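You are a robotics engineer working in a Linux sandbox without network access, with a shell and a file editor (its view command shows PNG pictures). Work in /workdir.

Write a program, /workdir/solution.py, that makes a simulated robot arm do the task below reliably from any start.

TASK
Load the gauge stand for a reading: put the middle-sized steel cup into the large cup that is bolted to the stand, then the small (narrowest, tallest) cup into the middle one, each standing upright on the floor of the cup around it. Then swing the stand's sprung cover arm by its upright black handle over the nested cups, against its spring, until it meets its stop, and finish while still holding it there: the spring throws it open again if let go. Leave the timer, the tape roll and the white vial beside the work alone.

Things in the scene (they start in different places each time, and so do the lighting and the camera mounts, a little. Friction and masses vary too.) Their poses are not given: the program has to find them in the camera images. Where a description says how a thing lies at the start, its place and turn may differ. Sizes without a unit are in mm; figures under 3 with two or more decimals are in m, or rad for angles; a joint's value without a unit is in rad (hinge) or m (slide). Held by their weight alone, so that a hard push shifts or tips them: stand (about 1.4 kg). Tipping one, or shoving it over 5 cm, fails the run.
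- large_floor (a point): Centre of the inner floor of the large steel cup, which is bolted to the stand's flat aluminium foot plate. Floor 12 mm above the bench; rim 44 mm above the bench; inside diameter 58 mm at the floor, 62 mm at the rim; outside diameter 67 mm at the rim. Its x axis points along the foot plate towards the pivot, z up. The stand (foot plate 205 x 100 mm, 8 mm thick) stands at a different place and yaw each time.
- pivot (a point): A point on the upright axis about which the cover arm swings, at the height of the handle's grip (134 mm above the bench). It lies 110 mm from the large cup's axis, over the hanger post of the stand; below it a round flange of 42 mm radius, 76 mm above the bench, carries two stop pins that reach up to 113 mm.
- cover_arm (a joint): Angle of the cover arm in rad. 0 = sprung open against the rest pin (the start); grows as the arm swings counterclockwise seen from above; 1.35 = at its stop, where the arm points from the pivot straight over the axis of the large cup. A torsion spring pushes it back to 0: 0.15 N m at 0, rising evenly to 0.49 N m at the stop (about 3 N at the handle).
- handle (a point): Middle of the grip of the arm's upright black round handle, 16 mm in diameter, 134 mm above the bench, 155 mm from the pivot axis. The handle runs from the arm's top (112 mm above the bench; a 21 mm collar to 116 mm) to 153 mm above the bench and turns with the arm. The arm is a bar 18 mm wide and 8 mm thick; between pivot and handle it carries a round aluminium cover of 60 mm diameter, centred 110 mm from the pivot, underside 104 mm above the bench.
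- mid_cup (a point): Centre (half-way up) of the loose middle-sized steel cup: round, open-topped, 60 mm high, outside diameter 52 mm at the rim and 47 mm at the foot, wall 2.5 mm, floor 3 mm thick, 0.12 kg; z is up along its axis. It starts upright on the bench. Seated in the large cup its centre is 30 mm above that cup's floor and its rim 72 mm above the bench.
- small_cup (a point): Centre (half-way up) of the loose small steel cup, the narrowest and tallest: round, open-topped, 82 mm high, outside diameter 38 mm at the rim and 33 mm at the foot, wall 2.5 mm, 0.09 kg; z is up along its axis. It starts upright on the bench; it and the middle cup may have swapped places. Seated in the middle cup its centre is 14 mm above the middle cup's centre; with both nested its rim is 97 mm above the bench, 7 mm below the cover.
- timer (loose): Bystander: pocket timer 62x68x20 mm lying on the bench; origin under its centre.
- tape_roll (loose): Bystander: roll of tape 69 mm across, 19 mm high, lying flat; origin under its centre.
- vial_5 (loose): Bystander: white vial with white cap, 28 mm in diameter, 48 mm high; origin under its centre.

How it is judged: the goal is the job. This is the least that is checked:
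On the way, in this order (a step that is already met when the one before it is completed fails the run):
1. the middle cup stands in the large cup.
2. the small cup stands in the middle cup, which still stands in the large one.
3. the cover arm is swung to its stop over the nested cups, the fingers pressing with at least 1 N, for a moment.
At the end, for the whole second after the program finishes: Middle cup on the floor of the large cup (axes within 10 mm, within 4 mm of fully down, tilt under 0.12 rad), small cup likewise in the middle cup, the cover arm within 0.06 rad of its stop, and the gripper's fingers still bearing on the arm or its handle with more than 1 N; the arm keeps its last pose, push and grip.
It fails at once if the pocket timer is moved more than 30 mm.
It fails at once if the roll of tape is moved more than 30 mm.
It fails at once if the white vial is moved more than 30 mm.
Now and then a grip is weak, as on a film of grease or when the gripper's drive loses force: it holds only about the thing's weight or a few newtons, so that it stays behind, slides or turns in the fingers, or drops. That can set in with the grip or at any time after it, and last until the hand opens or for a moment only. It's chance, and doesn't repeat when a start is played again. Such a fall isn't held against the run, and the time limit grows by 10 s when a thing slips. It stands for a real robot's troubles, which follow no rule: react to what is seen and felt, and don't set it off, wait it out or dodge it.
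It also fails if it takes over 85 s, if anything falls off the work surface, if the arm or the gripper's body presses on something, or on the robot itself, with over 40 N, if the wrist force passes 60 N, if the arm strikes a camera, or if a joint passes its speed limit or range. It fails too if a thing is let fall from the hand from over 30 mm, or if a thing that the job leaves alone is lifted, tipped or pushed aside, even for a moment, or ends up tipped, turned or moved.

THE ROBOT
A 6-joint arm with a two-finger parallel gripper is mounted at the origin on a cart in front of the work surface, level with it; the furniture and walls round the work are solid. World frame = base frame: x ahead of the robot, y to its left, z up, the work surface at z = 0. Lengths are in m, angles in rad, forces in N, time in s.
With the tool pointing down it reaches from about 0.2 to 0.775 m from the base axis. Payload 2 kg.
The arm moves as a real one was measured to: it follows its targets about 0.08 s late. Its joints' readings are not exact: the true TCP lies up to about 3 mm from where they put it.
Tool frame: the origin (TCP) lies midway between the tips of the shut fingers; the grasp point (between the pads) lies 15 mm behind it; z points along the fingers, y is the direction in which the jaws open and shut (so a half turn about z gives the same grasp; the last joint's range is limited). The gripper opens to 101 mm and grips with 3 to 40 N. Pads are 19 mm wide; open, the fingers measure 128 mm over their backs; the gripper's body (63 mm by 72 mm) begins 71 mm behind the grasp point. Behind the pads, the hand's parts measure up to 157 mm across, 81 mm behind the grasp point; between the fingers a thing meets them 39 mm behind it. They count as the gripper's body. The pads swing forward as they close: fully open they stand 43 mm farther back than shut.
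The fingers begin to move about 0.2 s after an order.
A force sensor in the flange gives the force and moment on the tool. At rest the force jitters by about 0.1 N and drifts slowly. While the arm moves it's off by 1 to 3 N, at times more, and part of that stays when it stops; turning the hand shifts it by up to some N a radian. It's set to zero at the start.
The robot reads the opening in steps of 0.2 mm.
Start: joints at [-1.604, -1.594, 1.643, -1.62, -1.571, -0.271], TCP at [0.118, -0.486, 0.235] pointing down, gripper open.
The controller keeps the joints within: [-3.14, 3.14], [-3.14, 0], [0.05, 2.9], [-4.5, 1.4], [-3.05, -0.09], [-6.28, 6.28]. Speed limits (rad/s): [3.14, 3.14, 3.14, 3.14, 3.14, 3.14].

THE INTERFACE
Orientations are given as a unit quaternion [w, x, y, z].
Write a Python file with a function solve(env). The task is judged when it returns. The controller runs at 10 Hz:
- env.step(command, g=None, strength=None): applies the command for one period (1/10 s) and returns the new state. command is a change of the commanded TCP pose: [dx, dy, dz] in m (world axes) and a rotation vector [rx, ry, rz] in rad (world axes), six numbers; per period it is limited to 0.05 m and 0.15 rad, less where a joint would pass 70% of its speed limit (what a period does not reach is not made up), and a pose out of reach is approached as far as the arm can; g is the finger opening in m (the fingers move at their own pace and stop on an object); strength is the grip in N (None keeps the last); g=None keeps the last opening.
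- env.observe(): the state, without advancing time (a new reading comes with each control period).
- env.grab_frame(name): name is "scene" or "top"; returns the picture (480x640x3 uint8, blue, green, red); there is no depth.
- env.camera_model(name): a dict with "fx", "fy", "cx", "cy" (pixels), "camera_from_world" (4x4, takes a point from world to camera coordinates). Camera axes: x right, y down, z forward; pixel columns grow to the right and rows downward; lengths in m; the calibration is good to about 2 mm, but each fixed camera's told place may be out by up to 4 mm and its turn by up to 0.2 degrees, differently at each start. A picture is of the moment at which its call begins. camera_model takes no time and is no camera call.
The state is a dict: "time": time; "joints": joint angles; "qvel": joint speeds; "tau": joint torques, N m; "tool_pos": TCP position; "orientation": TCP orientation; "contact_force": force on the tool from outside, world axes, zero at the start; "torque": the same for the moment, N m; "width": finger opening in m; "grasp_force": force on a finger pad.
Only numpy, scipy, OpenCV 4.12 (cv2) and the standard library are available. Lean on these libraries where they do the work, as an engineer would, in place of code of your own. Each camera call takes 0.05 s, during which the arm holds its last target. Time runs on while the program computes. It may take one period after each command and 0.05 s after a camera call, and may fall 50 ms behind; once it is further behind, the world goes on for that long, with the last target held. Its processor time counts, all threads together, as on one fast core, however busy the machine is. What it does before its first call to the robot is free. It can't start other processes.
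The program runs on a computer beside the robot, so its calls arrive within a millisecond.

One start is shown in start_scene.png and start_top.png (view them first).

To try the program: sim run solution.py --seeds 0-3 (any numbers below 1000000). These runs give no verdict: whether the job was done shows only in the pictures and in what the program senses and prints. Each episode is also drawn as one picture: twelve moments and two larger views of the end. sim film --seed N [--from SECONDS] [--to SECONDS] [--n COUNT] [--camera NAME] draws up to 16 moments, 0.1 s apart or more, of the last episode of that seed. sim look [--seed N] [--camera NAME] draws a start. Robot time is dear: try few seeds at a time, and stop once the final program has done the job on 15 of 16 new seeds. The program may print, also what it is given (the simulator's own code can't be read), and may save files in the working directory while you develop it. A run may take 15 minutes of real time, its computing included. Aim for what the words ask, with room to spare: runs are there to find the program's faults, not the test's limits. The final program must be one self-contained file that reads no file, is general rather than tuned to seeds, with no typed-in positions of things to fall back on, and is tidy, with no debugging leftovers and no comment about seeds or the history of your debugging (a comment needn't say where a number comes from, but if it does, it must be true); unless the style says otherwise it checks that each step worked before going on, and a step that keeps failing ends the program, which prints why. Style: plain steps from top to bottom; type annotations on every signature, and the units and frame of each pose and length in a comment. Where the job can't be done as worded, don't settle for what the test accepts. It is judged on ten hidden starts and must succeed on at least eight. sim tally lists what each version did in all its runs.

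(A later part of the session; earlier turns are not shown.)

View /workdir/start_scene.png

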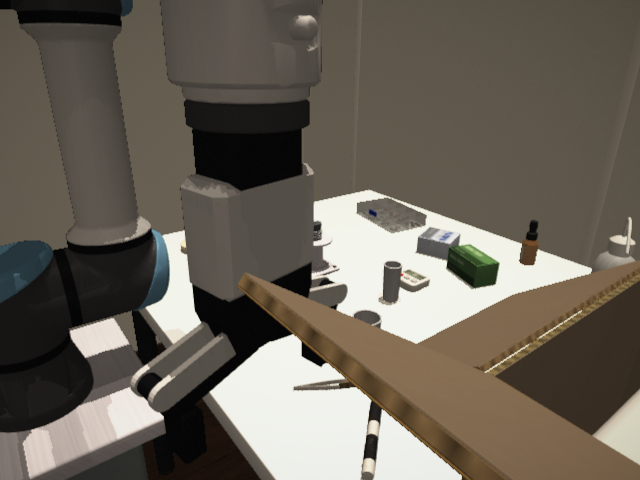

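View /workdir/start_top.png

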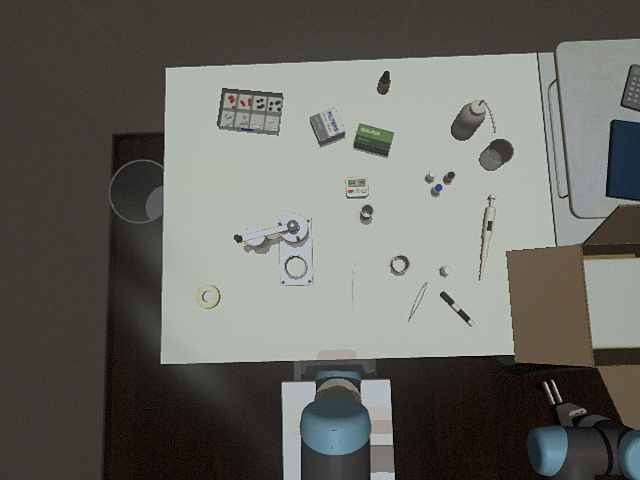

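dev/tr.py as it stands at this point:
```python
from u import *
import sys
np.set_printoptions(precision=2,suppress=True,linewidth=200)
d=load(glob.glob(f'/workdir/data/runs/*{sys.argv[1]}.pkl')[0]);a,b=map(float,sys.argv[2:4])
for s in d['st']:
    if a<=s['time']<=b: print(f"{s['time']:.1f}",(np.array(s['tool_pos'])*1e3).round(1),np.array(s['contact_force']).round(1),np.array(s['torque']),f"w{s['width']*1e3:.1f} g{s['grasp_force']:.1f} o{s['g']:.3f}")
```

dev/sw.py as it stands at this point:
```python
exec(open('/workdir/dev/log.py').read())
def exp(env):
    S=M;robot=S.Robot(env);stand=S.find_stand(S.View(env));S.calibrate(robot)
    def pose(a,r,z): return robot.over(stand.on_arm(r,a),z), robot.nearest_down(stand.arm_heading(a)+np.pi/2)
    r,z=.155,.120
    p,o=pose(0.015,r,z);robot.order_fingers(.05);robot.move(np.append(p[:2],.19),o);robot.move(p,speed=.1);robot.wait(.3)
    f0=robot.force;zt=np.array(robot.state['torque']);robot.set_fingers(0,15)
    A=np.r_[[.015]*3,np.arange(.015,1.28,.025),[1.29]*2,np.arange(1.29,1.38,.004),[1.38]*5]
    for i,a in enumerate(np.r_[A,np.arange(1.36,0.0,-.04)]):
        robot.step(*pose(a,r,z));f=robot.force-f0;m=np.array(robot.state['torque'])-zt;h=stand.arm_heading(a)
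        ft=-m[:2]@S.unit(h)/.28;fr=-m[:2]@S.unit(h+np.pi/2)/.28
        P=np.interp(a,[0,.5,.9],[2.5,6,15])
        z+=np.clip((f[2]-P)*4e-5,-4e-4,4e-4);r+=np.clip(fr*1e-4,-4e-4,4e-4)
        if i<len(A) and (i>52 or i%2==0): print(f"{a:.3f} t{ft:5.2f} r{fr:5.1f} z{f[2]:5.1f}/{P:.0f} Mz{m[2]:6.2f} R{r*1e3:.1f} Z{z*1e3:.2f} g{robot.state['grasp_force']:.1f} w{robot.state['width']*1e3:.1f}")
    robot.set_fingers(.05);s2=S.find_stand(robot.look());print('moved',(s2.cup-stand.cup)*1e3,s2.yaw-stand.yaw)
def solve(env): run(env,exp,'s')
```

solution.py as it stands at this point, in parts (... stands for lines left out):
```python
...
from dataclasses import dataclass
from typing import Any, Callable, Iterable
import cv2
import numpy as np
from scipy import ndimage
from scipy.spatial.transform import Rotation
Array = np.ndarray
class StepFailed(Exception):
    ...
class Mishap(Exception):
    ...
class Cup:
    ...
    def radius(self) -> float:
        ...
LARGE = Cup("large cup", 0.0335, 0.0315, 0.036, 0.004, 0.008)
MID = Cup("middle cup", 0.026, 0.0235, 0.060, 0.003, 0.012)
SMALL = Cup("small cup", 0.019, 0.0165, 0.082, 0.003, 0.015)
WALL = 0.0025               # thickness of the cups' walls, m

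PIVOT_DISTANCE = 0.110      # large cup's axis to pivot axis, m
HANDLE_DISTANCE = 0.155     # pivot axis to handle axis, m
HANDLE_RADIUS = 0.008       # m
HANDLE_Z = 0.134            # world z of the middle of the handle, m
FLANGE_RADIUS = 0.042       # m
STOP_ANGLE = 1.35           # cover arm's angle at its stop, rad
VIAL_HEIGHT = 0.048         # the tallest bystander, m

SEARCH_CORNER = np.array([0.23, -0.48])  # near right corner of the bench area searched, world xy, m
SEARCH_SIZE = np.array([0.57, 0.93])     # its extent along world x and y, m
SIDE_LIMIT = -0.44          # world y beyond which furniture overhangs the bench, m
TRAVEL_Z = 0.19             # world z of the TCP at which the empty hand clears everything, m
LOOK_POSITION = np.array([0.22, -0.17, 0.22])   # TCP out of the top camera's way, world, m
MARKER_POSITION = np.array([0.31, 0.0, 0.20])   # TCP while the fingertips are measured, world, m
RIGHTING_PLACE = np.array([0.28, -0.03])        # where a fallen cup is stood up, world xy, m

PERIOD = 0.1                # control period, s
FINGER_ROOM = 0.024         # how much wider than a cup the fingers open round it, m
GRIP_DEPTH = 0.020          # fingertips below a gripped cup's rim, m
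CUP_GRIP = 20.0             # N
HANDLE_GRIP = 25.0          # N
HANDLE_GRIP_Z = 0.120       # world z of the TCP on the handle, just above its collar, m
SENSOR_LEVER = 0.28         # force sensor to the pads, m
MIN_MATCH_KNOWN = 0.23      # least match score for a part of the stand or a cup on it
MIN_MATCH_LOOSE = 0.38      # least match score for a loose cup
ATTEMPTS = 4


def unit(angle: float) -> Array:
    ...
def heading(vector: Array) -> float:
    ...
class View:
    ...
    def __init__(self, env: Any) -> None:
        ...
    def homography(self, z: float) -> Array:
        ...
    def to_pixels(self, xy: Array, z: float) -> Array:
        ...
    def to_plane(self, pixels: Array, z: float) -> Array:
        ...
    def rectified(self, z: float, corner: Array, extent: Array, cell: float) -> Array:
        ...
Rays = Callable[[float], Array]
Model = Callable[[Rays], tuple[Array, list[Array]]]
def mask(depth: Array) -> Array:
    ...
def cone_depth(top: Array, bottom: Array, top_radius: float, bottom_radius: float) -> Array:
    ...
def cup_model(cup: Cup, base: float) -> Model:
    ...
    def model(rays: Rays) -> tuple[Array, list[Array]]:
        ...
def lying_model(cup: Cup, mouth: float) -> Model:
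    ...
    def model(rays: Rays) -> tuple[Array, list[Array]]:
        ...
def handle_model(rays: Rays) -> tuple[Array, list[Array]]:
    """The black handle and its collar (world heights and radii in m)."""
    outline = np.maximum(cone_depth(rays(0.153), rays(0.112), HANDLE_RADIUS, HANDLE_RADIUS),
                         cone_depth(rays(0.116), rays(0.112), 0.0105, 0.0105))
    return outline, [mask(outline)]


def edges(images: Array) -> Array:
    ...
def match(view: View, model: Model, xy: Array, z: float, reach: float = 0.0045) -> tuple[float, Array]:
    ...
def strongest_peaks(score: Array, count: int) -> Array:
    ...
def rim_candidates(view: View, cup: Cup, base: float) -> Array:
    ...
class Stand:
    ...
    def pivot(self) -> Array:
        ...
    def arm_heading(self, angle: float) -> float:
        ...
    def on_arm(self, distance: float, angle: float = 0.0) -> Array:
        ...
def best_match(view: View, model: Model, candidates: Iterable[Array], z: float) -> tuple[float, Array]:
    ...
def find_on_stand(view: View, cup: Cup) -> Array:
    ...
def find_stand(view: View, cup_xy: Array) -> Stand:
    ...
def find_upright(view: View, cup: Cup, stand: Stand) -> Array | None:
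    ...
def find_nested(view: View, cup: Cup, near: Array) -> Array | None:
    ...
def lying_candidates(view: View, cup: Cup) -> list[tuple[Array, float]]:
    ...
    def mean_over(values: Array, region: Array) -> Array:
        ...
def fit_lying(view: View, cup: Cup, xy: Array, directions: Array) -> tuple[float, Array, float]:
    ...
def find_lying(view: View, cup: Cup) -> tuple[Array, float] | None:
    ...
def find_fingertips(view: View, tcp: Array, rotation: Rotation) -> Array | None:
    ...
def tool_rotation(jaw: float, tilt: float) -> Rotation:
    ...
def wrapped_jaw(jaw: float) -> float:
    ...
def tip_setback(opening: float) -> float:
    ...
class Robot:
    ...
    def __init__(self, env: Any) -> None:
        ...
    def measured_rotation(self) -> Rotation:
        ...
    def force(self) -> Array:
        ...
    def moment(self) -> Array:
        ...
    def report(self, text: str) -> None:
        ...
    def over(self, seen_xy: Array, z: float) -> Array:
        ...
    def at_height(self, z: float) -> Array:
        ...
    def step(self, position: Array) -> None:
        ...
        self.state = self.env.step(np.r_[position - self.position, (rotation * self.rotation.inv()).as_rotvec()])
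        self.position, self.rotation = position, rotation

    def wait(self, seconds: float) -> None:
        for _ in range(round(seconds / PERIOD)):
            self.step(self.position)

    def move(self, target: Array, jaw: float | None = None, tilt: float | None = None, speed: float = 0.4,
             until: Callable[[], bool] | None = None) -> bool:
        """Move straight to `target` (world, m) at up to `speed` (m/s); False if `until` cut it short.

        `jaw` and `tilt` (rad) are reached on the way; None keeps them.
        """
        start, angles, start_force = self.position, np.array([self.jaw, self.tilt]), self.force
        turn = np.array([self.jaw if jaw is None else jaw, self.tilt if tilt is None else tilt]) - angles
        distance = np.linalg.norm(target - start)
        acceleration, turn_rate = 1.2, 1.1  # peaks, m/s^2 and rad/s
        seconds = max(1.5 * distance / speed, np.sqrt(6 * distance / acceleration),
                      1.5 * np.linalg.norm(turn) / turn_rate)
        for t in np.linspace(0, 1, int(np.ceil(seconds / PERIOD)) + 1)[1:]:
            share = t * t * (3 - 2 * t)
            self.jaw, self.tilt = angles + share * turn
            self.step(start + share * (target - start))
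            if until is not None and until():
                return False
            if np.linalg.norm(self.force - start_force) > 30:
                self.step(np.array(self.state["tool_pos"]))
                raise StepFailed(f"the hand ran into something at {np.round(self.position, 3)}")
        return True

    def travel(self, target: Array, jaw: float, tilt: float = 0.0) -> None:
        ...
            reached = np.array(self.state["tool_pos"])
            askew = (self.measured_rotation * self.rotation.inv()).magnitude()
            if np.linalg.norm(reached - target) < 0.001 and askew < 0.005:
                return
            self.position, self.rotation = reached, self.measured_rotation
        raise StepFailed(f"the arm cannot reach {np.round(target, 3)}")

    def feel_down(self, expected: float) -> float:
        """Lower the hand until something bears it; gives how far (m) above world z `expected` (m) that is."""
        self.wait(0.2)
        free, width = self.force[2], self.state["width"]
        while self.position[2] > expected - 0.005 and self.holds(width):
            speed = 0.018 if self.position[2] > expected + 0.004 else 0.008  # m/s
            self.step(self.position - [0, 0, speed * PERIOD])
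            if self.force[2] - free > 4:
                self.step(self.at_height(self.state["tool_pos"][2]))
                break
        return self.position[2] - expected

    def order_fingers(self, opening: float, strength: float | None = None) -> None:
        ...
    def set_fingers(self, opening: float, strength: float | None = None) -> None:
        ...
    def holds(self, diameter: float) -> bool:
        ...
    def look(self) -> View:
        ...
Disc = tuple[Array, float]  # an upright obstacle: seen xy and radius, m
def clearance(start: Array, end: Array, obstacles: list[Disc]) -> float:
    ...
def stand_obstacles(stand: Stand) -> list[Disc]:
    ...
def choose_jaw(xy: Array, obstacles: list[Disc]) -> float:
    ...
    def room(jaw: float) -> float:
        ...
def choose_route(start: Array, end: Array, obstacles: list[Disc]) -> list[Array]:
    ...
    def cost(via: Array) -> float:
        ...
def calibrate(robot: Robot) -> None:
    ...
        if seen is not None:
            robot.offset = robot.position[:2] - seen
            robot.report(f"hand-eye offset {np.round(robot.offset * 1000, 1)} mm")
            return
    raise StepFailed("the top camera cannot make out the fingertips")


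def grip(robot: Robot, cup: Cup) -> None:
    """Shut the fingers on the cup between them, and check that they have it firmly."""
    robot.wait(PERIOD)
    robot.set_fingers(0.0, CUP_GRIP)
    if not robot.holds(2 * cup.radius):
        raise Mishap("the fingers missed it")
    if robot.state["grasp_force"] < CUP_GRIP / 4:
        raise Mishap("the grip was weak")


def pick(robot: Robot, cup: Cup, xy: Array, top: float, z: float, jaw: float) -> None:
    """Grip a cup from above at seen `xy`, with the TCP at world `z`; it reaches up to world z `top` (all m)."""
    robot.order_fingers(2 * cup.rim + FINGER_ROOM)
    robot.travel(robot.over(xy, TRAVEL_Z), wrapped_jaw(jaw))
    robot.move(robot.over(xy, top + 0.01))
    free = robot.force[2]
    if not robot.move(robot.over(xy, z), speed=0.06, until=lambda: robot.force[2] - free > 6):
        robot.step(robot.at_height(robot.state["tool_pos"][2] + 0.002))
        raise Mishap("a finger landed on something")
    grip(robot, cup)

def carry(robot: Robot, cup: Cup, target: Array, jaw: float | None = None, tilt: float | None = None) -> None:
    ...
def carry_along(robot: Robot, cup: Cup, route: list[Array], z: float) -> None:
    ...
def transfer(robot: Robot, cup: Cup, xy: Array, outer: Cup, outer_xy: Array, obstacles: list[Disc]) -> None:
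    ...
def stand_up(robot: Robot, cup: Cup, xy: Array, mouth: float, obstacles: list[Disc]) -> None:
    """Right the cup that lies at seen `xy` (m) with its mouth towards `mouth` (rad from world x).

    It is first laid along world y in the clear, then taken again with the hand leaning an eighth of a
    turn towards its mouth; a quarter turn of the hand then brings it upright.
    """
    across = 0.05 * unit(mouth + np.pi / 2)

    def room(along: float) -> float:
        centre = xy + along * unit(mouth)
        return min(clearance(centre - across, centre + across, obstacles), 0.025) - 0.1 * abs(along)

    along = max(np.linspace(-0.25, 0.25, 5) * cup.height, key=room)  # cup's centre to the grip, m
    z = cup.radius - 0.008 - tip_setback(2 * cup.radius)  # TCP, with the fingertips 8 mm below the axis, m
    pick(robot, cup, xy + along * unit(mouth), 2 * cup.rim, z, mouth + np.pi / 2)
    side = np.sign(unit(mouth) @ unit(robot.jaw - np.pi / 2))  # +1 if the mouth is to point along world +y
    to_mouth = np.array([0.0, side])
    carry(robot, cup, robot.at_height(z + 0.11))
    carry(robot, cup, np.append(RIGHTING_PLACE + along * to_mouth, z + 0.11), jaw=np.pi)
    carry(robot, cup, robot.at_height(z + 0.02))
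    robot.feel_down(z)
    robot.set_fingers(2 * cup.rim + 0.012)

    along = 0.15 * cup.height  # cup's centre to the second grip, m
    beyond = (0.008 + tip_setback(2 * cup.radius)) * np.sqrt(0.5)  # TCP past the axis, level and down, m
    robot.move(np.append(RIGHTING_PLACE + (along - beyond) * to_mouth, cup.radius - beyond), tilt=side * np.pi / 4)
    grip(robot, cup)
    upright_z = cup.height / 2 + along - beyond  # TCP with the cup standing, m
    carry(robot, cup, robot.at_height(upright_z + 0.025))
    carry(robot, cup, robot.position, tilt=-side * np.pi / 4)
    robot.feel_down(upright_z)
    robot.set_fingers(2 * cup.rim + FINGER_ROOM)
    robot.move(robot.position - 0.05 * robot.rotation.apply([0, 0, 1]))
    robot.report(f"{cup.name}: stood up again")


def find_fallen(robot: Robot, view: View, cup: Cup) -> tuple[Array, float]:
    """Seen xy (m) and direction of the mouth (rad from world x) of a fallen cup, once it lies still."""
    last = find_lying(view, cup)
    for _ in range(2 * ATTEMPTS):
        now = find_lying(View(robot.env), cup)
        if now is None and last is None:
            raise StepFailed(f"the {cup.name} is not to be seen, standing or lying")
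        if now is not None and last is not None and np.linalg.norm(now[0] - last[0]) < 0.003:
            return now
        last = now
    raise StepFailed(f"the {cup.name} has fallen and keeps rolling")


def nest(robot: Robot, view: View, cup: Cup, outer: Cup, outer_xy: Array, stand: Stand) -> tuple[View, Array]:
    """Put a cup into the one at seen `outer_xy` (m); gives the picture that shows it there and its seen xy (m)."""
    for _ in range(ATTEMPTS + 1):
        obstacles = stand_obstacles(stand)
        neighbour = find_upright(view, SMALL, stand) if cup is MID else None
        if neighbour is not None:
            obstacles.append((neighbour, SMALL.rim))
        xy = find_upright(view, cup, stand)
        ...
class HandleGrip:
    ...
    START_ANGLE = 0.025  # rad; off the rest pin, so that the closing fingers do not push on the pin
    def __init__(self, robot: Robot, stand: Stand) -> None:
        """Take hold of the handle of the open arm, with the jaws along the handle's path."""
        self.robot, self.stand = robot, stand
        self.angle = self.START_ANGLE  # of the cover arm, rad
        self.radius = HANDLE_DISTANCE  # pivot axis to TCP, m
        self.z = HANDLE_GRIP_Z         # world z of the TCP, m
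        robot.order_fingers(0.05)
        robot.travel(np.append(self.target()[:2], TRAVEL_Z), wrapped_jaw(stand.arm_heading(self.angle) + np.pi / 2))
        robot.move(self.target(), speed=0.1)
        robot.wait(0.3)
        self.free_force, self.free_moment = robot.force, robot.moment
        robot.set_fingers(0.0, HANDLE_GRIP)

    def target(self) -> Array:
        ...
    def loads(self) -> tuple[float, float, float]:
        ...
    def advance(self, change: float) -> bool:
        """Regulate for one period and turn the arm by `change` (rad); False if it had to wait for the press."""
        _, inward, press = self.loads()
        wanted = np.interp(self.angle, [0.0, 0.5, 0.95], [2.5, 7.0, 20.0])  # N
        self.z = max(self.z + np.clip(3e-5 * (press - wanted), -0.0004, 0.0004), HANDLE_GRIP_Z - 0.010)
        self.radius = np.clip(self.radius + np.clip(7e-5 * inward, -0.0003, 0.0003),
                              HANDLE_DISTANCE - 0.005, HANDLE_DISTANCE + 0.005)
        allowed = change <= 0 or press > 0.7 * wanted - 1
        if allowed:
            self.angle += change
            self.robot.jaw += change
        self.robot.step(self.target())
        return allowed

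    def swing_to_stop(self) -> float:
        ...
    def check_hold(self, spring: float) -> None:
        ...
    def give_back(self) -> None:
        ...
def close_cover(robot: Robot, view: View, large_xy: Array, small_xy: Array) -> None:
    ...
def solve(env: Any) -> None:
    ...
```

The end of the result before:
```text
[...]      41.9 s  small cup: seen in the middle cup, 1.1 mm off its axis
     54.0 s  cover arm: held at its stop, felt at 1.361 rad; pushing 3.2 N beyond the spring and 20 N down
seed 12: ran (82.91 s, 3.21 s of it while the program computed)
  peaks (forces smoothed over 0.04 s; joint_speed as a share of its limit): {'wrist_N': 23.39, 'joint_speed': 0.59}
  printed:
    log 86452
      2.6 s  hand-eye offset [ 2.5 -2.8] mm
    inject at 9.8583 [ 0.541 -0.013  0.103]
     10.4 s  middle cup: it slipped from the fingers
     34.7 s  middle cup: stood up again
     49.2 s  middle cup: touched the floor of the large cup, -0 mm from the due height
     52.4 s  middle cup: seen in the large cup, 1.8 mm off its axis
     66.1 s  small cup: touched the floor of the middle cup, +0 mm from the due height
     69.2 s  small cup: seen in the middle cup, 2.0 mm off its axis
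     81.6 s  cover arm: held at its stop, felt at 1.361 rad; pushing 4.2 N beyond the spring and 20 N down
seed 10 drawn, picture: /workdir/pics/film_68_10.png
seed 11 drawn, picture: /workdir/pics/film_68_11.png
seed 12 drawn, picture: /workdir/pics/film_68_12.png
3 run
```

```bash
cd /workdir; sim film --seed 10 --from 28 --to 45 --n 16 --camera scene; python3 dev/tr.py d45536 25 45.5 | awk 'NR%2==0' | cut -c1-100;  python3 dev/tr.py d72136 21 23.5 | cut -c1-100
```

```text
picture: /workdir/pics/part_4_10.png
27.5 [ 220.4 -169.7  219.9] [2.6 1.5 0.1] [-0.04  0.08 -0.04] w61.9 g0.0 o0.062
27.7 [ 226.4 -164.7  219.1] [2.2 0.6 0.3] [-0.04  0.07 -0.05] w61.9 g0.0 o0.062
27.9 [ 240.7 -152.9  217.1] [ 2.2  1.6 -0.1] [-0.04  0.07 -0.05] w61.9 g0.0 o0.062
28.1 [ 261.4 -135.8  214.2] [ 1.8  0.8 -0. ] [-0.04  0.06 -0.04] w61.9 g0.0 o0.062
28.3 [ 286.7 -114.9  210.6] [1.5 1.2 0.5] [-0.03  0.05 -0.04] w61.9 g0.0 o0.062
28.5 [314.5 -91.8 206.7] [1.9 1.4 0.5] [-0.02  0.03 -0.03] w61.9 g0.0 o0.062
28.7 [343.1 -68.  202.6] [ 0.3  1.7 -0.6] [-0.03  0.02 -0.03] w61.9 g0.0 o0.062
28.9 [370.6 -45.1 198.7] [ 0.5  0.5 -0. ] [-0.02  0.01 -0.03] w61.9 g0.0 o0.062
29.1 [394.9 -24.8 195.2] [ 0.2  0.4 -1.2] [ 0. -0. -0.] w61.9 g0.0 o0.062
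29.3 [414.3  -8.7 192.4] [-0.2  0.8 -0. ] [ 0.02  0.01 -0.01] w61.9 g0.0 o0.062
29.5 [426.8   1.8 190.6] [ 0.3  0.5 -0.4] [ 0.02 -0.02 -0.  ] w61.9 g0.0 o0.062
29.7 [430.9   5.2 190. ] [-0.2  0.1 -0.1] [0.02 0.   0.01] w61.9 g0.0 o0.062
29.9 [431.1   5.3 188.5] [-0.1  0.6  0.2] [-0.    0.02 -0.01] w61.9 g0.0 o0.062
30.1 [431.4   5.2 167.4] [ 0.4 -0.1  1. ] [-0.    0.01 -0.01] w61.9 g0.0 o0.062
30.3 [431.4   5.2 125.3] [ 0.5  0.2 -0.2] [ 0.02  0.02 -0.01] w61.9 g0.0 o0.062
30.5 [431.1   5.3  80.6] [-0.2  0.  -0.1] [ 0.02  0.03 -0.01] w61.9 g0.0 o0.062
30.7 [430.7   5.4  52.2] [-0.1  0.7 -0.6] [0.01 0.04 0.  ] w61.9 g0.0 o0.062
30.9 [431.    5.3  46.3] [ 0.1 -0.   0.4] [ 0.01  0.03 -0.01] w61.9 g0.0 o0.062
31.1 [431.1   5.3  39.1] [0.1 0.5 0.2] [ 0.01  0.02 -0.02] w61.9 g0.0 o0.062
31.3 [431.1   5.3  28.4] [ 0.1  0.1 -0. ] [-0.01  0.01 -0.01] w61.9 g0.0 o0.062
31.5 [431.    5.3  17.3] [-0.   0.6  0.2] [ 0.    0.02 -0.  ] w61.9 g0.0 o0.062
31.7 [431.    5.3   8.8] [-0.   0.6  0.1] [ 0.01  0.03 -0.02] w61.9 g0.0 o0.062
31.9 [431.    5.3   5.7] [0.3 0.5 0.2] [ 0.01  0.04 -0.02] w61.9 g0.0 o0.062
32.1 [431.    5.3   5.7] [ 0.2  0.5 -0.1] [ 0.01  0.03 -0.01] w61.9 g0.0 o0.000
32.3 [431.    5.3   5.7] [0.4 0.1 0. ] [ 0.   -0.01 -0.01] w37.9 g0.0 o0.000
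32.5 [431.2   5.2   5.8] [-0.1  0.   2.8] [-0.06  0.18 -0.01] w34.0 g18.6 o0.000
32.7 [430.7   5.3  12.1] [-0.5 -0.2 -1.8] [-0.27  0.18 -0.  ] w34.0 g18.4 o0.000
32.9 [430.9   5.3  38.2] [ 0.6  0.4 -1.9] [ 0.01 -0.02  0.  ] w34.0 g18.5 o0.000
33.1 [431.2   5.3  73.6] [-0.2  0.1 -1.6] [ 0.   -0.01 -0.  ] w34.0 g18.5 o0.000
33.3 [431.2   5.3 103.8] [-0.   0.3 -0.5] [-0.   -0.   -0.01] w34.0 g18.5 o0.000
33.5 [430.3   5.  115.4] [ 0.7  0.4 -0.8] [ 0.01 -0.04 -0.  ] w34.0 g18.5 o0.000
33.7 [416.6   1.9 115.6] [ 0.1  0.6 -0.5] [ 0.01 -0.04 -0.02] w34.0 g18.5 o0.000
33.9 [387.5  -5.  115.7] [ 0.9  0.3 -0.9] [ 0.02 -0.01 -0.01] w34.0 g18.5 o0.000
34.1 [351.1 -13.5 115.8] [ 0.6 -0.2 -0.3] [ 0.01  0.03 -0.01] w34.0 g18.5 o0.000
34.3 [315.6 -21.8 115.8] [ 0.2  0.6 -0.6] [-0.    0.05 -0.02] w34.0 g18.5 o0.000
34.5 [289.6 -27.8 115.7] [ 0.1 -0.1 -0.6] [-0.    0.08 -0.01] w34.0 g18.5 o0.000
34.7 [280.4 -30.  114.2] [ 0.3  0.5 -0.4] [-0.01  0.05 -0.02] w34.0 g18.5 o0.000
34.9 [280.3 -30.2  93.4] [ 0.3 -0.4 -0.3] [ 0.01  0.01 -0.01] w34.0 g18.5 o0.000
35.1 [280.2 -30.1  57.1] [-0.1  0.2 -0.9] [0.02 0.01 0.  ] w34.0 g18.5 o0.000
35.3 [279.7 -29.8  30. ] [-0.1  0.5 -1.4] [ 0.03  0.04 -0.01] w34.0 g18.5 o0.000
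35.5 [279.9 -29.9  25.6] [-0.1  0.3 -0.3] [ 0.02  0.01 -0.01] w34.0 g18.5 o0.000
35.7 [280.  -30.   23.4] [-0.   0.2 -0.9] [ 0.03  0.02 -0.01] w34.0 g18.5 o0.000
35.9 [280.  -30.   19.8] [ 0.1  0.1 -0.3] [ 0.03  0.03 -0.01] w34.0 g18.5 o0.000
36.1 [280.  -30.   16.2] [ 0.4  0.3 -0.3] [ 0.02  0.02 -0.  ] w34.0 g18.5 o0.000
36.3 [280.  -30.   12.6] [-0.2  0.  -0.2] [ 0.02  0.01 -0.  ] w34.0 g18.5 o0.000
36.5 [279.9 -29.9   9.3] [ 0.3 -0.1 -0.8] [0.03 0.03 0.  ] w34.0 g18.5 o0.000
36.7 [280.  -30.    7.7] [ 0.1  0.4 -0.1] [0.02 0.02 0.  ] w34.0 g18.5 o0.000
36.9 [280.  -30.    6.1] [-0.   0.3  0.8] [ 0.08  0.07 -0.01] w34.0 g18.7 o0.000
37.1 [280.2 -30.1   4.6] [-0.5  1.5  5.2] [ 0.23  0.14 -0.03] w34.0 g19.0 o0.000
37.3 [280.2 -30.2   4.8] [0.1 0.1 2.7] [-0.23 -0.01 -0.01] w34.0 g18.7 o0.050
37.5 [280.  -30.    4.7] [-0.2  0.5  0.5] [ 0.02  0.03 -0.01] w45.3 g0.0 o0.050
37.7 [280.  -30.    4.6] [-0.3  0.6  0.1] [ 0.    0.01 -0.01] w49.9 g0.0 o0.050
37.9 [279.9 -30.1   4.8] [ 0.4 -0.2  0.4] [ 0.02  0.03 -0.01] w49.9 g0.0 o0.050
38.1 [279.5 -29.5   5.3] [-0.3 -0.2 -0. ] [0.26 0.   0.01] w49.9 g0.0 o0.050
38.3 [279.2 -28.5   6.3] [-0.2 -0.5 -0.5] [ 0.61 -0.    0.02] w49.9 g0.0 o0.050
38.5 [279.2 -27.4   7.5] [-0.5 -0.9  0.1] [0.96 0.02 0.02] w49.9 g0.0 o0.050
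38.7 [279.6 -26.5   8.6] [-0.2 -0.7 -0.7] [1.19 0.01 0.04] w49.9 g0.0 o0.050
38.9 [279.9 -26.1   9. ] [-0.1 -0.9 -0.4] [1.27 0.01 0.03] w49.9 g0.0 o0.050
39.1 [280.  -26.2   9.2] [-0.2 -1.1 -0.4] [1.23 0.02 0.02] w49.9 g0.0 o0.000
39.3 [280.1 -26.3   9.3] [-0.4 -1.1  2.1] [ 0.73  0.15 -0.08] w35.1 g20.1 o0.000
39.5 [279.8 -26.2  10.5] [-0.1 -0.9 -1.7] [1.48 0.03 0.03] w35.1 g19.8 o0.000
39.7 [279.9 -26.2  28.4] [-0.3 -1.  -2.4] [1.46 0.01 0.03] w35.1 g19.8 o0.000
39.9 [280.2 -26.1  56.3] [-0.7 -0.4 -1.3] [1.39 0.   0.03] w35.1 g19.8 o0.000
40.1 [280.2 -26.1  69.4] [ 0.2 -1.1 -1.1] [1.39 0.01 0.02] w35.1 g19.8 o0.000
40.3 [279.8 -26.2  69.5] [-0.1 -0.5 -1.4] [1.39 0.02 0.01] w35.1 g19.8 o0.000
40.5 [279.6 -26.2  69.4] [-0.2 -0.4 -0.7] [1.22 0.02 0.01] w35.1 g19.8 o0.000
40.7 [279.4 -26.2  69.3] [ 0.3 -0.4 -1. ] [0.95 0.01 0.  ] w35.1 g19.8 o0.000
40.9 [279.2 -26.2  69.2] [ 0.3 -0.  -0.9] [ 0.59  0.01 -0.  ] w35.1 g19.8 o0.000
41.1 [279.2 -26.2  69.1] [-0.3  0.7 -0.5] [ 0.18  0.01 -0.01] w35.1 g19.8 o0.000
41.3 [279.4 -26.2  69.2] [ 0.3  0.2 -0.1] [-0.27 -0.01 -0.02] w35.1 g19.8 o0.000
41.5 [279.7 -26.3  69.4] [ 0.3  0.8 -0.6] [-0.67  0.01 -0.03] w35.1 g19.8 o0.000
41.7 [279.8 -26.3  69.5] [-0.   0.7 -0.5] [-1.03  0.01 -0.03] w35.1 g19.8 o0.000
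41.9 [279.9 -26.3  69.6] [-0.4  0.7 -0.5] [-1.29  0.01 -0.03] w35.1 g19.8 o0.000
42.1 [280.  -26.3  69.7] [0.2 1.1 0.2] [-1.44  0.02 -0.03] w35.1 g19.8 o0.000
42.3 [280.  -26.3  69.7] [-0.1  1.   0.6] [-1.47  0.03 -0.03] w35.1 g19.9 o0.000
42.5 [280.  -26.3  69.2] [0.2 1.  0.5] [-1.44  0.03 -0.03] w35.1 g19.9 o0.000
42.7 [280.  -26.2  65.7] [-0.   0.7  0.3] [-1.45  0.03 -0.03] w35.1 g19.9 o0.000
42.9 [280.  -26.2  62.1] [0.1 1.1 0.6] [-1.45  0.03 -0.02] w35.1 g19.9 o0.000
43.1 [280.  -26.2  58.5] [-0.2  1.3  0.6] [-1.46  0.04 -0.03] w35.1 g19.9 o0.000
43.3 [280.  -26.2  54.9] [0.  0.7 0.2] [-1.45  0.03 -0.02] w35.1 g19.9 o0.000
43.5 [280.  -26.2  51.3] [-0.5  1.1  0.3] [-1.46  0.03 -0.03] w35.1 g19.9 o0.000
43.7 [279.5 -25.4  49.8] [-7.5  0.7 26.3] [4.34 1.85 1.61] w35.1 g16.9 o0.000
43.9 [280.  -26.2  50.2] [0.3 1.  0.8] [-1.26  0.01 -0.04] w34.9 g18.3 o0.062
44.1 [280.  -26.2  50.2] [0.5 0.9 1. ] [-1.25  0.04 -0.02] w59.1 g0.0 o0.062
44.3 [280.  -26.2  50.2] [0.3 0.7 0.9] [-1.27  0.04 -0.02] w61.9 g0.0 o0.062
44.5 [279.9 -32.2  56.3] [0.  1.2 0.4] [-1.28  0.02 -0.04] w61.9 g0.0 o0.062
44.7 [280.1 -51.1  75. ] [1.2 1.2 1.3] [-1.29  0.03 -0.03] w61.9 g0.0 o0.062
44.9 [280.1 -61.4  85.2] [0.3 0.9 1.4] [-1.27  0.02 -0.04] w61.9 g0.0 o0.062
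45.1 [280.  -61.6  85.5] [0.2 1.1 0.7] [-1.28  0.02 -0.04] w61.9 g0.0 o0.062
45.3 [280.  -61.6  85.6] [-0.1  1.5  0.6] [-1.28  0.02 -0.04] w61.9 g0.0 o0.062
45.5 [279.9 -61.4  93.4] [0.4 1.  0.5] [-1.32  0.03 -0.02] w61.9 g0.0 o0.062
21.1 [ 560.7 -357.8   70.6] [-0.5 -0.   0.7] [ 0.01  0.01 -0.  ] w61.9 g0.0 o0.062
21.2 [ 560.7 -357.8   65.4] [ 0.1 -0.4  1. ] [-0.    0.01  0.01] w61.9 g0.0 o0.062
21.3 [ 560.7 -357.8   61.1] [ 0.5 -0.4  0.2] [0.01 0.01 0.  ] w61.9 g0.0 o0.062
21.4 [ 560.7 -357.8   58.4] [-0.1 -0.4  0.3] [ 0.01  0.01 -0.  ] w61.9 g0.0 o0.062
21.5 [ 560.7 -357.8   57.4] [ 0.2 -0.   0.3] [0.01 0.   0.  ] w61.9 g0.0 o0.062
21.6 [ 560.7 -357.8   57.4] [ 0.2 -0.2  0.3] [ 0.    0.01 -0.  ] w61.9 g0.0 o0.000
21.7 [ 560.7 -357.8   57.4] [-0.2  0.1  0.4] [-0.    0.01 -0.  ] w61.9 g0.0 o0.000
21.8 [ 560.7 -357.8   57.4] [-0.2 -0.1  0. ] [-0.01 -0.    0.  ] w50.7 g0.0 o0.000
21.9 [ 560.7 -357.8   57.4] [-0.3  0.5  4.2] [ 0.11  0.27 -0.02] w37.9 g4.9 o0.000
22.0 [ 560.8 -358.    57.7] [-0.7 -0.1  3.1] [-0.01  0.25 -0.01] w37.2 g18.5 o0.000
22.1 [ 560.8 -358.    57.7] [-0.4  0.3  0.1] [ 0.11  0.03 -0.12] w35.4 g20.3 o0.000
22.2 [ 560.7 -357.8   57.4] [-0.   0.1  0.4] [ 0.06  0.01 -0.  ] w36.2 g2.3 o0.000
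22.3 [ 560.7 -357.8   57.4] [-0.1  0.1  0.2] [0.05 0.01 0.  ] w36.3 g2.0 o0.000
22.4 [ 560.7 -357.8   57.4] [-0.  -0.2  0.4] [ 0.05  0.01 -0.01] w36.3 g2.0 o0.062
22.5 [ 560.7 -357.8   57.4] [0.1 0.2 0.5] [0.05 0.01 0.  ] w36.3 g2.0 o0.062
22.6 [ 560.7 -357.8   57.4] [-0.1 -0.   0.4] [ 0.01  0.01 -0.  ] w47.6 g0.0 o0.062
22.7 [ 560.7 -357.8   57.4] [-0.1 -0.1  0.8] [0.02 0.02 0.  ] w60.3 g0.0 o0.062
22.8 [ 560.7 -357.8   57.4] [ 0.3 -0.6  0.3] [0.01 0.01 0.  ] w61.9 g0.0 o0.062
22.9 [ 560.7 -357.8   57.4] [0.2 0.  0.6] [0.   0.01 0.  ] w61.9 g0.0 o0.062
23.0 [ 560.6 -357.7   58.6] [ 0.2  0.3 -0.1] [0.01 0.01 0.01] w61.9 g0.0 o0.062
23.1 [ 560.5 -357.6   65. ] [-0.3 -0.2 -0.8] [0.02 0.02 0.  ] w61.9 g0.0 o0.062
23.2 [ 560.6 -357.7   78.3] [-0.5 -0.  -0.6] [0.   0.01 0.  ] w61.9 g0.0 o0.062
23.3 [ 560.7 -357.8   96.6] [ 0.5 -0.8 -0.8] [ 0.01  0.01 -0.  ] w61.9 g0.0 o0.062
23.4 [ 560.8 -357.9  117.7] [ 0.6  0.1 -0.3] [0.01 0.01 0.  ] w61.9 g0.0 o0.062
23.5 [ 560.9 -357.9  139.4] [ 0.6 -0.2  0.2] [ 0.    0.   -0.01] w61.9 g0.0 o0.062
```

View /workdir/pics/part_4_10.png

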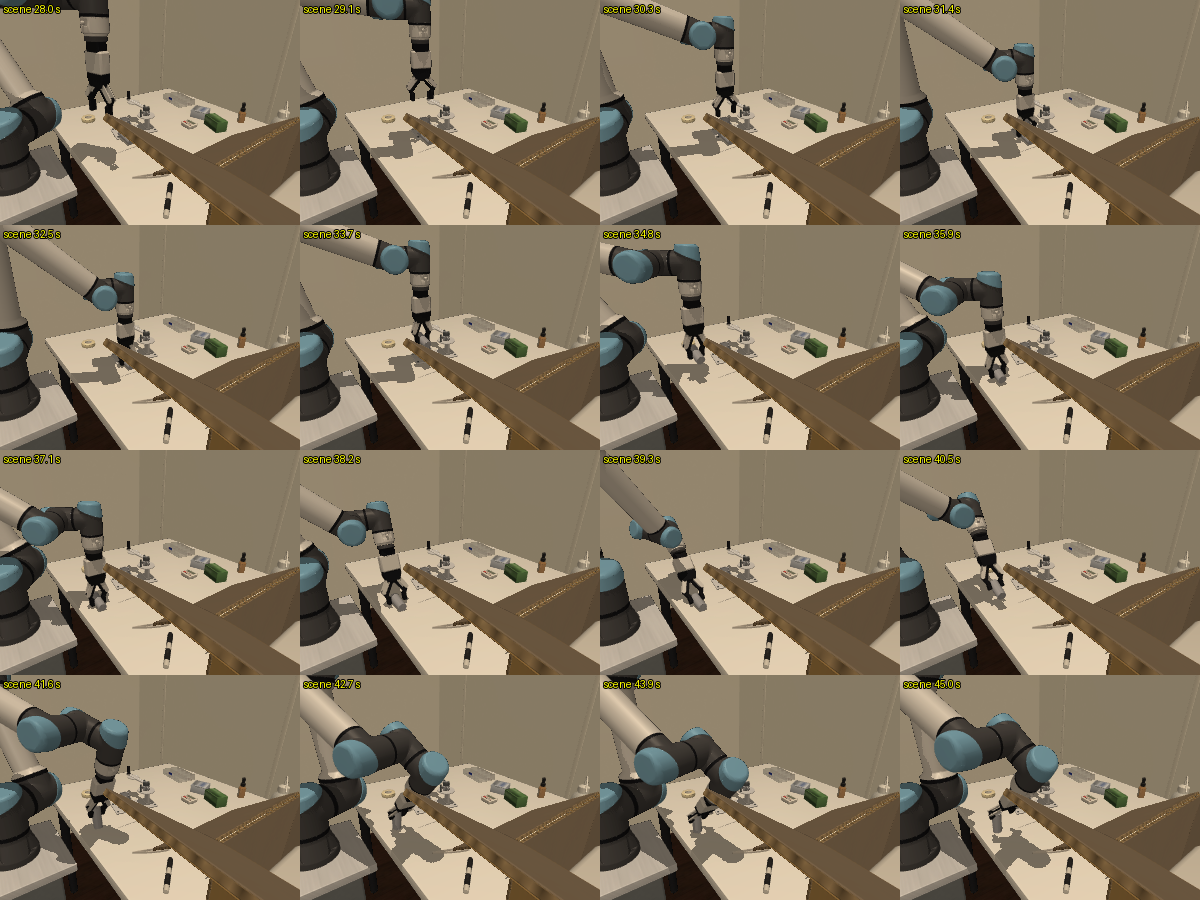

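```bash
cd /workdir; python3 - <<'E'
s=open('solution.py').read()
def rep(a,b):
    global s
    assert s.count(a)==1,a
    s=s.replace(a,b)
def between(a,b,new):
    global s
    i=s.index(a);j=s.index(b,i) if b else len(s);s=s[:i]+new+s[j:]
rep('''        robot.set_fingers(0.0, HANDLE_GRIP)
''','''        robot.set_fingers(2 * HANDLE_RADIUS + 0.001, HANDLE_GRIP)
        self.rest_on_collar()
        robot.set_fingers(0.0)

    def rest_on_collar(self) -> None:
        """Slide the loose fingers down onto the collar, so that the press does not hang on their friction."""
        sliding = self.loads()[2]
        while self.z > COLLAR_Z - 0.005 and self.loads()[2] < sliding + 2.5:
            self.z -= 0.0005
            self.robot.step(self.target())
        self.z = self.robot.state["tool_pos"][2]
''')
rep("HANDLE_GRIP_Z = 0.120       # world z of the TCP on the handle, just above its collar, m\n","")
rep("HANDLE_Z = 0.134            # world z of the middle of the handle, m\n","HANDLE_Z = 0.134            # world z of the middle of the handle, m\nCOLLAR_Z = 0.116            # world z of the top of the handle's collar, m\n")
rep("self.z = HANDLE_GRIP_Z         #","self.z = COLLAR_Z + 0.004      #")
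rep("HANDLE_GRIP_Z - 0.010","COLLAR_Z - 0.007")
rep("cone_depth(rays(0.116),","cone_depth(rays(COLLAR_Z),")
rep('''    def feel_down(self, expected: float) -> float:
        """Lower the hand until something bears it; gives how far (m) above world z `expected` (m) that is."""''','''    def feel_down(self, expected: float, doubt: float = 0.004) -> float:
        """Lower the hand until something bears it; gives how far (m) above world z `expected` (m) that is.

        It creeps from `doubt` (m) above the expected height.
        """''')
rep("expected - 0.005 and self.holds(width)","expected - doubt - 0.001 and self.holds(width)")
rep("expected + 0.004 else","expected + doubt else")
rep("robot.feel_down(upright_z)","robot.feel_down(upright_z, doubt=0.008)")
rep("upright_z + 0.025","upright_z + 0.018")
rep("robot.at_height(z + 0.02))","robot.at_height(z + 0.012))")
rep("speed: float = 0.4,","speed: float = 0.5,")
between('def grip(','def pick(','''def grip(robot: Robot, cup: Cup) -> None:
    """Shut the fingers on the cup between them; take it afresh if they do not have it firmly."""
    opening = robot.state["width"]
    robot.wait(PERIOD)
    for _ in range(ATTEMPTS):
        robot.set_fingers(0.0, CUP_GRIP)
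        if not robot.holds(2 * cup.radius):
            raise Mishap("the fingers missed it")
        if robot.state["grasp_force"] > CUP_GRIP / 4:
            return
        robot.report(f"{cup.name}: the grip is weak, taking it afresh")
        robot.set_fingers(opening)
    raise Mishap("the grip stays weak")


''')
between('def find_fallen','def nest(','''def find_fallen(robot: Robot, view: View, cup: Cup) -> tuple[Array, float]:
    """Seen xy (m) and direction of the mouth (rad from world x) of a fallen cup, once it lies still."""
    reason = "is not to be seen, standing or lying"
    for _ in range(2 * ATTEMPTS):
        lying = find_lying(view, cup)
        robot.wait(0.2)
        view = View(robot.env)
        if lying is not None:
            score, xy = match(view, lying_model(cup, lying[1]), lying[0], cup.radius)
            if score > MIN_MATCH_LOOSE and np.linalg.norm(xy - lying[0]) < 0.002:
                return xy, lying[1]
            reason = "has fallen and keeps rolling"
    raise StepFailed(f"the {cup.name} {reason}")


''')
open('solution.py','w').write(s)
E
cat > dev/weak.py <<'E'
exec(open('/workdir/dev/log.py').read())
# fault injection: cover step only (empty stand), grip force cut to the minimum in mid-swing
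def exp(env):
    S=M;robot=S.Robot(env);v=S.View(env);stand=S.find_stand(v,S.find_on_stand(v,S.LARGE));S.calibrate(robot)
    h=S.HandleGrip(robot,stand);print('collar',h.z,h.loads());adv=h.advance;n=[0]
    def a(c):
        n[0]+=1
        if n[0]==30: robot.order_fingers(0.0,3.0)
        if n[0]%3==0: print(f"{h.angle:.3f}",np.array(h.loads()).round(1),f"R{h.radius*1e3:.1f} Z{h.z*1e3:.2f} g{robot.state['grasp_force']:.1f} w{robot.state['width']*1e3:.1f}")
        return adv(c)
    h.advance=a;h.check_hold(h.swing_to_stop());robot.wait(1.0);print(h.loads());h.advance=adv;robot.order_fingers(0,25);h.give_back()
    v=robot.look();s2=S.find_stand(v,S.find_on_stand(v,S.LARGE));print('moved',(s2.cup-stand.cup)*1e3,s2.yaw-stand.yaw)
def solve(env): run(env,exp,'s')
E
sim run dev/weak.py --seeds 0-1
```

```text
seed 0: ran (26.05 s, 0.35 s of it while the program computed)
  peaks (forces smoothed over 0.04 s; joint_speed as a share of its limit): {'wrist_N': 25.42, 'joint_speed': 0.5}
  printed:
    log 6338
      2.3 s  hand-eye offset [ 0.1 -0.2] mm
    collar 0.11227730023909914 (np.float64(0.9060883124938669), np.float64(0.8636702654269734), np.float64(6.859914473228741))
    0.075 [1.3 0.4 1.2] R155.1 Z112.48 g23.5 w15.0
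    0.100 [1.5 0.7 2.5] R155.1 Z112.31 g23.5 w15.0
    0.175 [1.5 0.9 2.7] R155.3 Z112.21 g23.5 w15.0
    0.250 [1.5 0.8 3.9] R155.4 Z112.09 g23.6 w15.0
    0.325 [1.8 1.1 4.4] R155.6 Z112.02 g23.7 w15.0
    0.400 [1.8 1.1 4.8] R155.8 Z111.93 g23.8 w15.0
    0.475 [2.  1.1 6.4] R156.1 Z111.84 g23.9 w15.0
    0.550 [2.3 1.1 7.1] R156.3 Z111.78 g24.0 w15.0
    0.625 [2.4 1.2 8. ] R156.5 Z111.62 g24.2 w15.0
    0.700 [1.9 0.7 8.6] R156.8 Z111.37 g4.3 w16.5
    0.775 [ 2.3  1.5 11.2] R157.0 Z110.98 g5.3 w16.5
    0.850 [ 2.5  1.5 13.6] R157.3 Z110.66 g6.7 w16.5
    0.925 [ 2.7  1.5 16.9] R157.6 Z110.35 g7.9 w16.5
    1.000 [ 2.9  1.4 18.7] R157.9 Z110.10 g8.9 w16.5
    1.075 [ 3.1  0.9 19.6] R158.2 Z110.02 g9.4 w16.5
    1.150 [ 3.3  0.7 19.6] R158.3 Z110.00 g9.7 w16.5
    1.225 [ 3.5  0.2 20.7] R158.5 Z110.01 g10.0 w16.5
    1.276 [ 3.5 -0.1 20.4] R158.5 Z110.07 g9.9 w16.5
    1.289 [ 3.6 -0.2 20.4] R158.5 Z110.13 g9.8 w16.5
    1.301 [ 3.7 -0.1 20.1] R158.4 Z110.16 g9.7 w16.5
    1.313 [ 3.7  0.  20.2] R158.4 Z110.17 g9.7 w16.5
    1.325 [ 3.7 -0.  20.1] R158.4 Z110.17 g9.7 w16.5
    1.337 [ 3.8 -0.  20.3] R158.4 Z110.18 g9.8 w16.5
    1.349 [ 3.8  0.  20. ] R158.4 Z110.19 g9.8 w16.5
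    1.361 [ 4.3 -0.1 19.7] R158.4 Z110.21 g9.8 w16.5
    1.365 [ 7.8 -0.1 20.2] R158.4 Z110.17 g10.0 w16.6
     16.4 s  cover arm: held at its stop, felt at 1.365 rad; pushing 4.0 N beyond the spring and 20 N down
    (np.float64(7.7768253680281205), np.float64(0.05774101629002889), np.float64(20.316286114254947))
    moved [0. 0.] 0.002046269433964465
seed 1: ran (25.75 s, 0.35 s of it while the program computed)
  peaks (forces smoothed over 0.04 s; joint_speed as a share of its limit): {'wrist_N': 27.56, 'joint_speed': 0.55}
  printed:
    log 34272
      2.3 s  hand-eye offset [ 5.3 -4. ] mm
    collar 0.11260753694631925 (np.float64(0.9097767685838054), np.float64(1.1345887103513694), np.float64(6.954057468642434))
    0.075 [ 1.4 -0.3  0.1] R155.1 Z112.78 g23.0 w15.0
    0.100 [1.6 0.7 2.8] R155.0 Z112.58 g23.4 w15.0
    0.175 [1.7 1.  3. ] R155.2 Z112.48 g23.4 w15.0
    0.250 [1.9 1.  4.3] R155.4 Z112.37 g23.5 w15.0
    0.325 [2.2 0.9 4.6] R155.6 Z112.34 g23.6 w15.0
    0.400 [2.5 0.9 5.9] R155.8 Z112.26 g23.7 w15.0
    0.475 [2.8 0.8 6.2] R156.0 Z112.21 g23.8 w15.0
    0.550 [3.1 0.8 7. ] R156.2 Z112.16 g23.9 w15.0
    0.625 [3.4 0.9 8.8] R156.3 Z112.02 g24.1 w15.0
    0.700 [2.5 0.2 8.4] R156.5 Z111.86 g4.7 w16.5
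    0.775 [ 3.   1.4 11.5] R156.7 Z111.48 g6.2 w16.5
    0.850 [ 3.2  1.2 13.6] R157.0 Z111.19 g7.4 w16.5
    0.925 [ 3.4  0.7 17.7] R157.2 Z110.96 g8.9 w16.5
    1.000 [ 3.6  0.4 19.6] R157.3 Z110.82 g9.6 w16.5
    1.075 [ 3.8 -0.  20.2] R157.4 Z110.77 g10.0 w16.6
    1.150 [ 4.  -0.4 20.3] R157.4 Z110.79 g10.1 w16.6
    1.225 [ 4.2 -0.6 20.2] R157.2 Z110.81 g10.2 w16.6
    1.276 [ 4.3 -0.8 20.4] R157.1 Z110.81 g10.4 w16.6
    1.289 [ 4.4 -0.3 20.6] R157.0 Z110.87 g10.4 w16.6
    1.301 [ 4.4 -0.2 19.7] R156.9 Z110.90 g10.3 w16.6
    1.313 [ 4.5 -0.1 20.1] R156.9 Z110.90 g10.4 w16.6
    1.325 [ 4.5 -0.2 20.4] R156.9 Z110.92 g10.3 w16.6
    1.337 [ 4.5 -0.1 20.1] R156.8 Z110.91 g10.4 w16.6
    1.349 [ 6.4 -0.1 20.1] R156.8 Z110.92 g10.5 w16.6
    1.349 [ 7.7 -0.1 20.1] R156.8 Z110.95 g10.5 w16.6
     16.2 s  cover arm: held at its stop, felt at 1.349 rad; pushing 3.2 N beyond the spring and 20 N down
    (np.float64(7.7261830559049605), np.float64(-0.05520806884000233), np.float64(20.046027961701967))
    moved [0. 0.] 0.0034768312426354253
seed 0 drawn, picture: /workdir/pics/film_70_0.png
seed 1 drawn, picture: /workdir/pics/film_70_1.png
2 run
```

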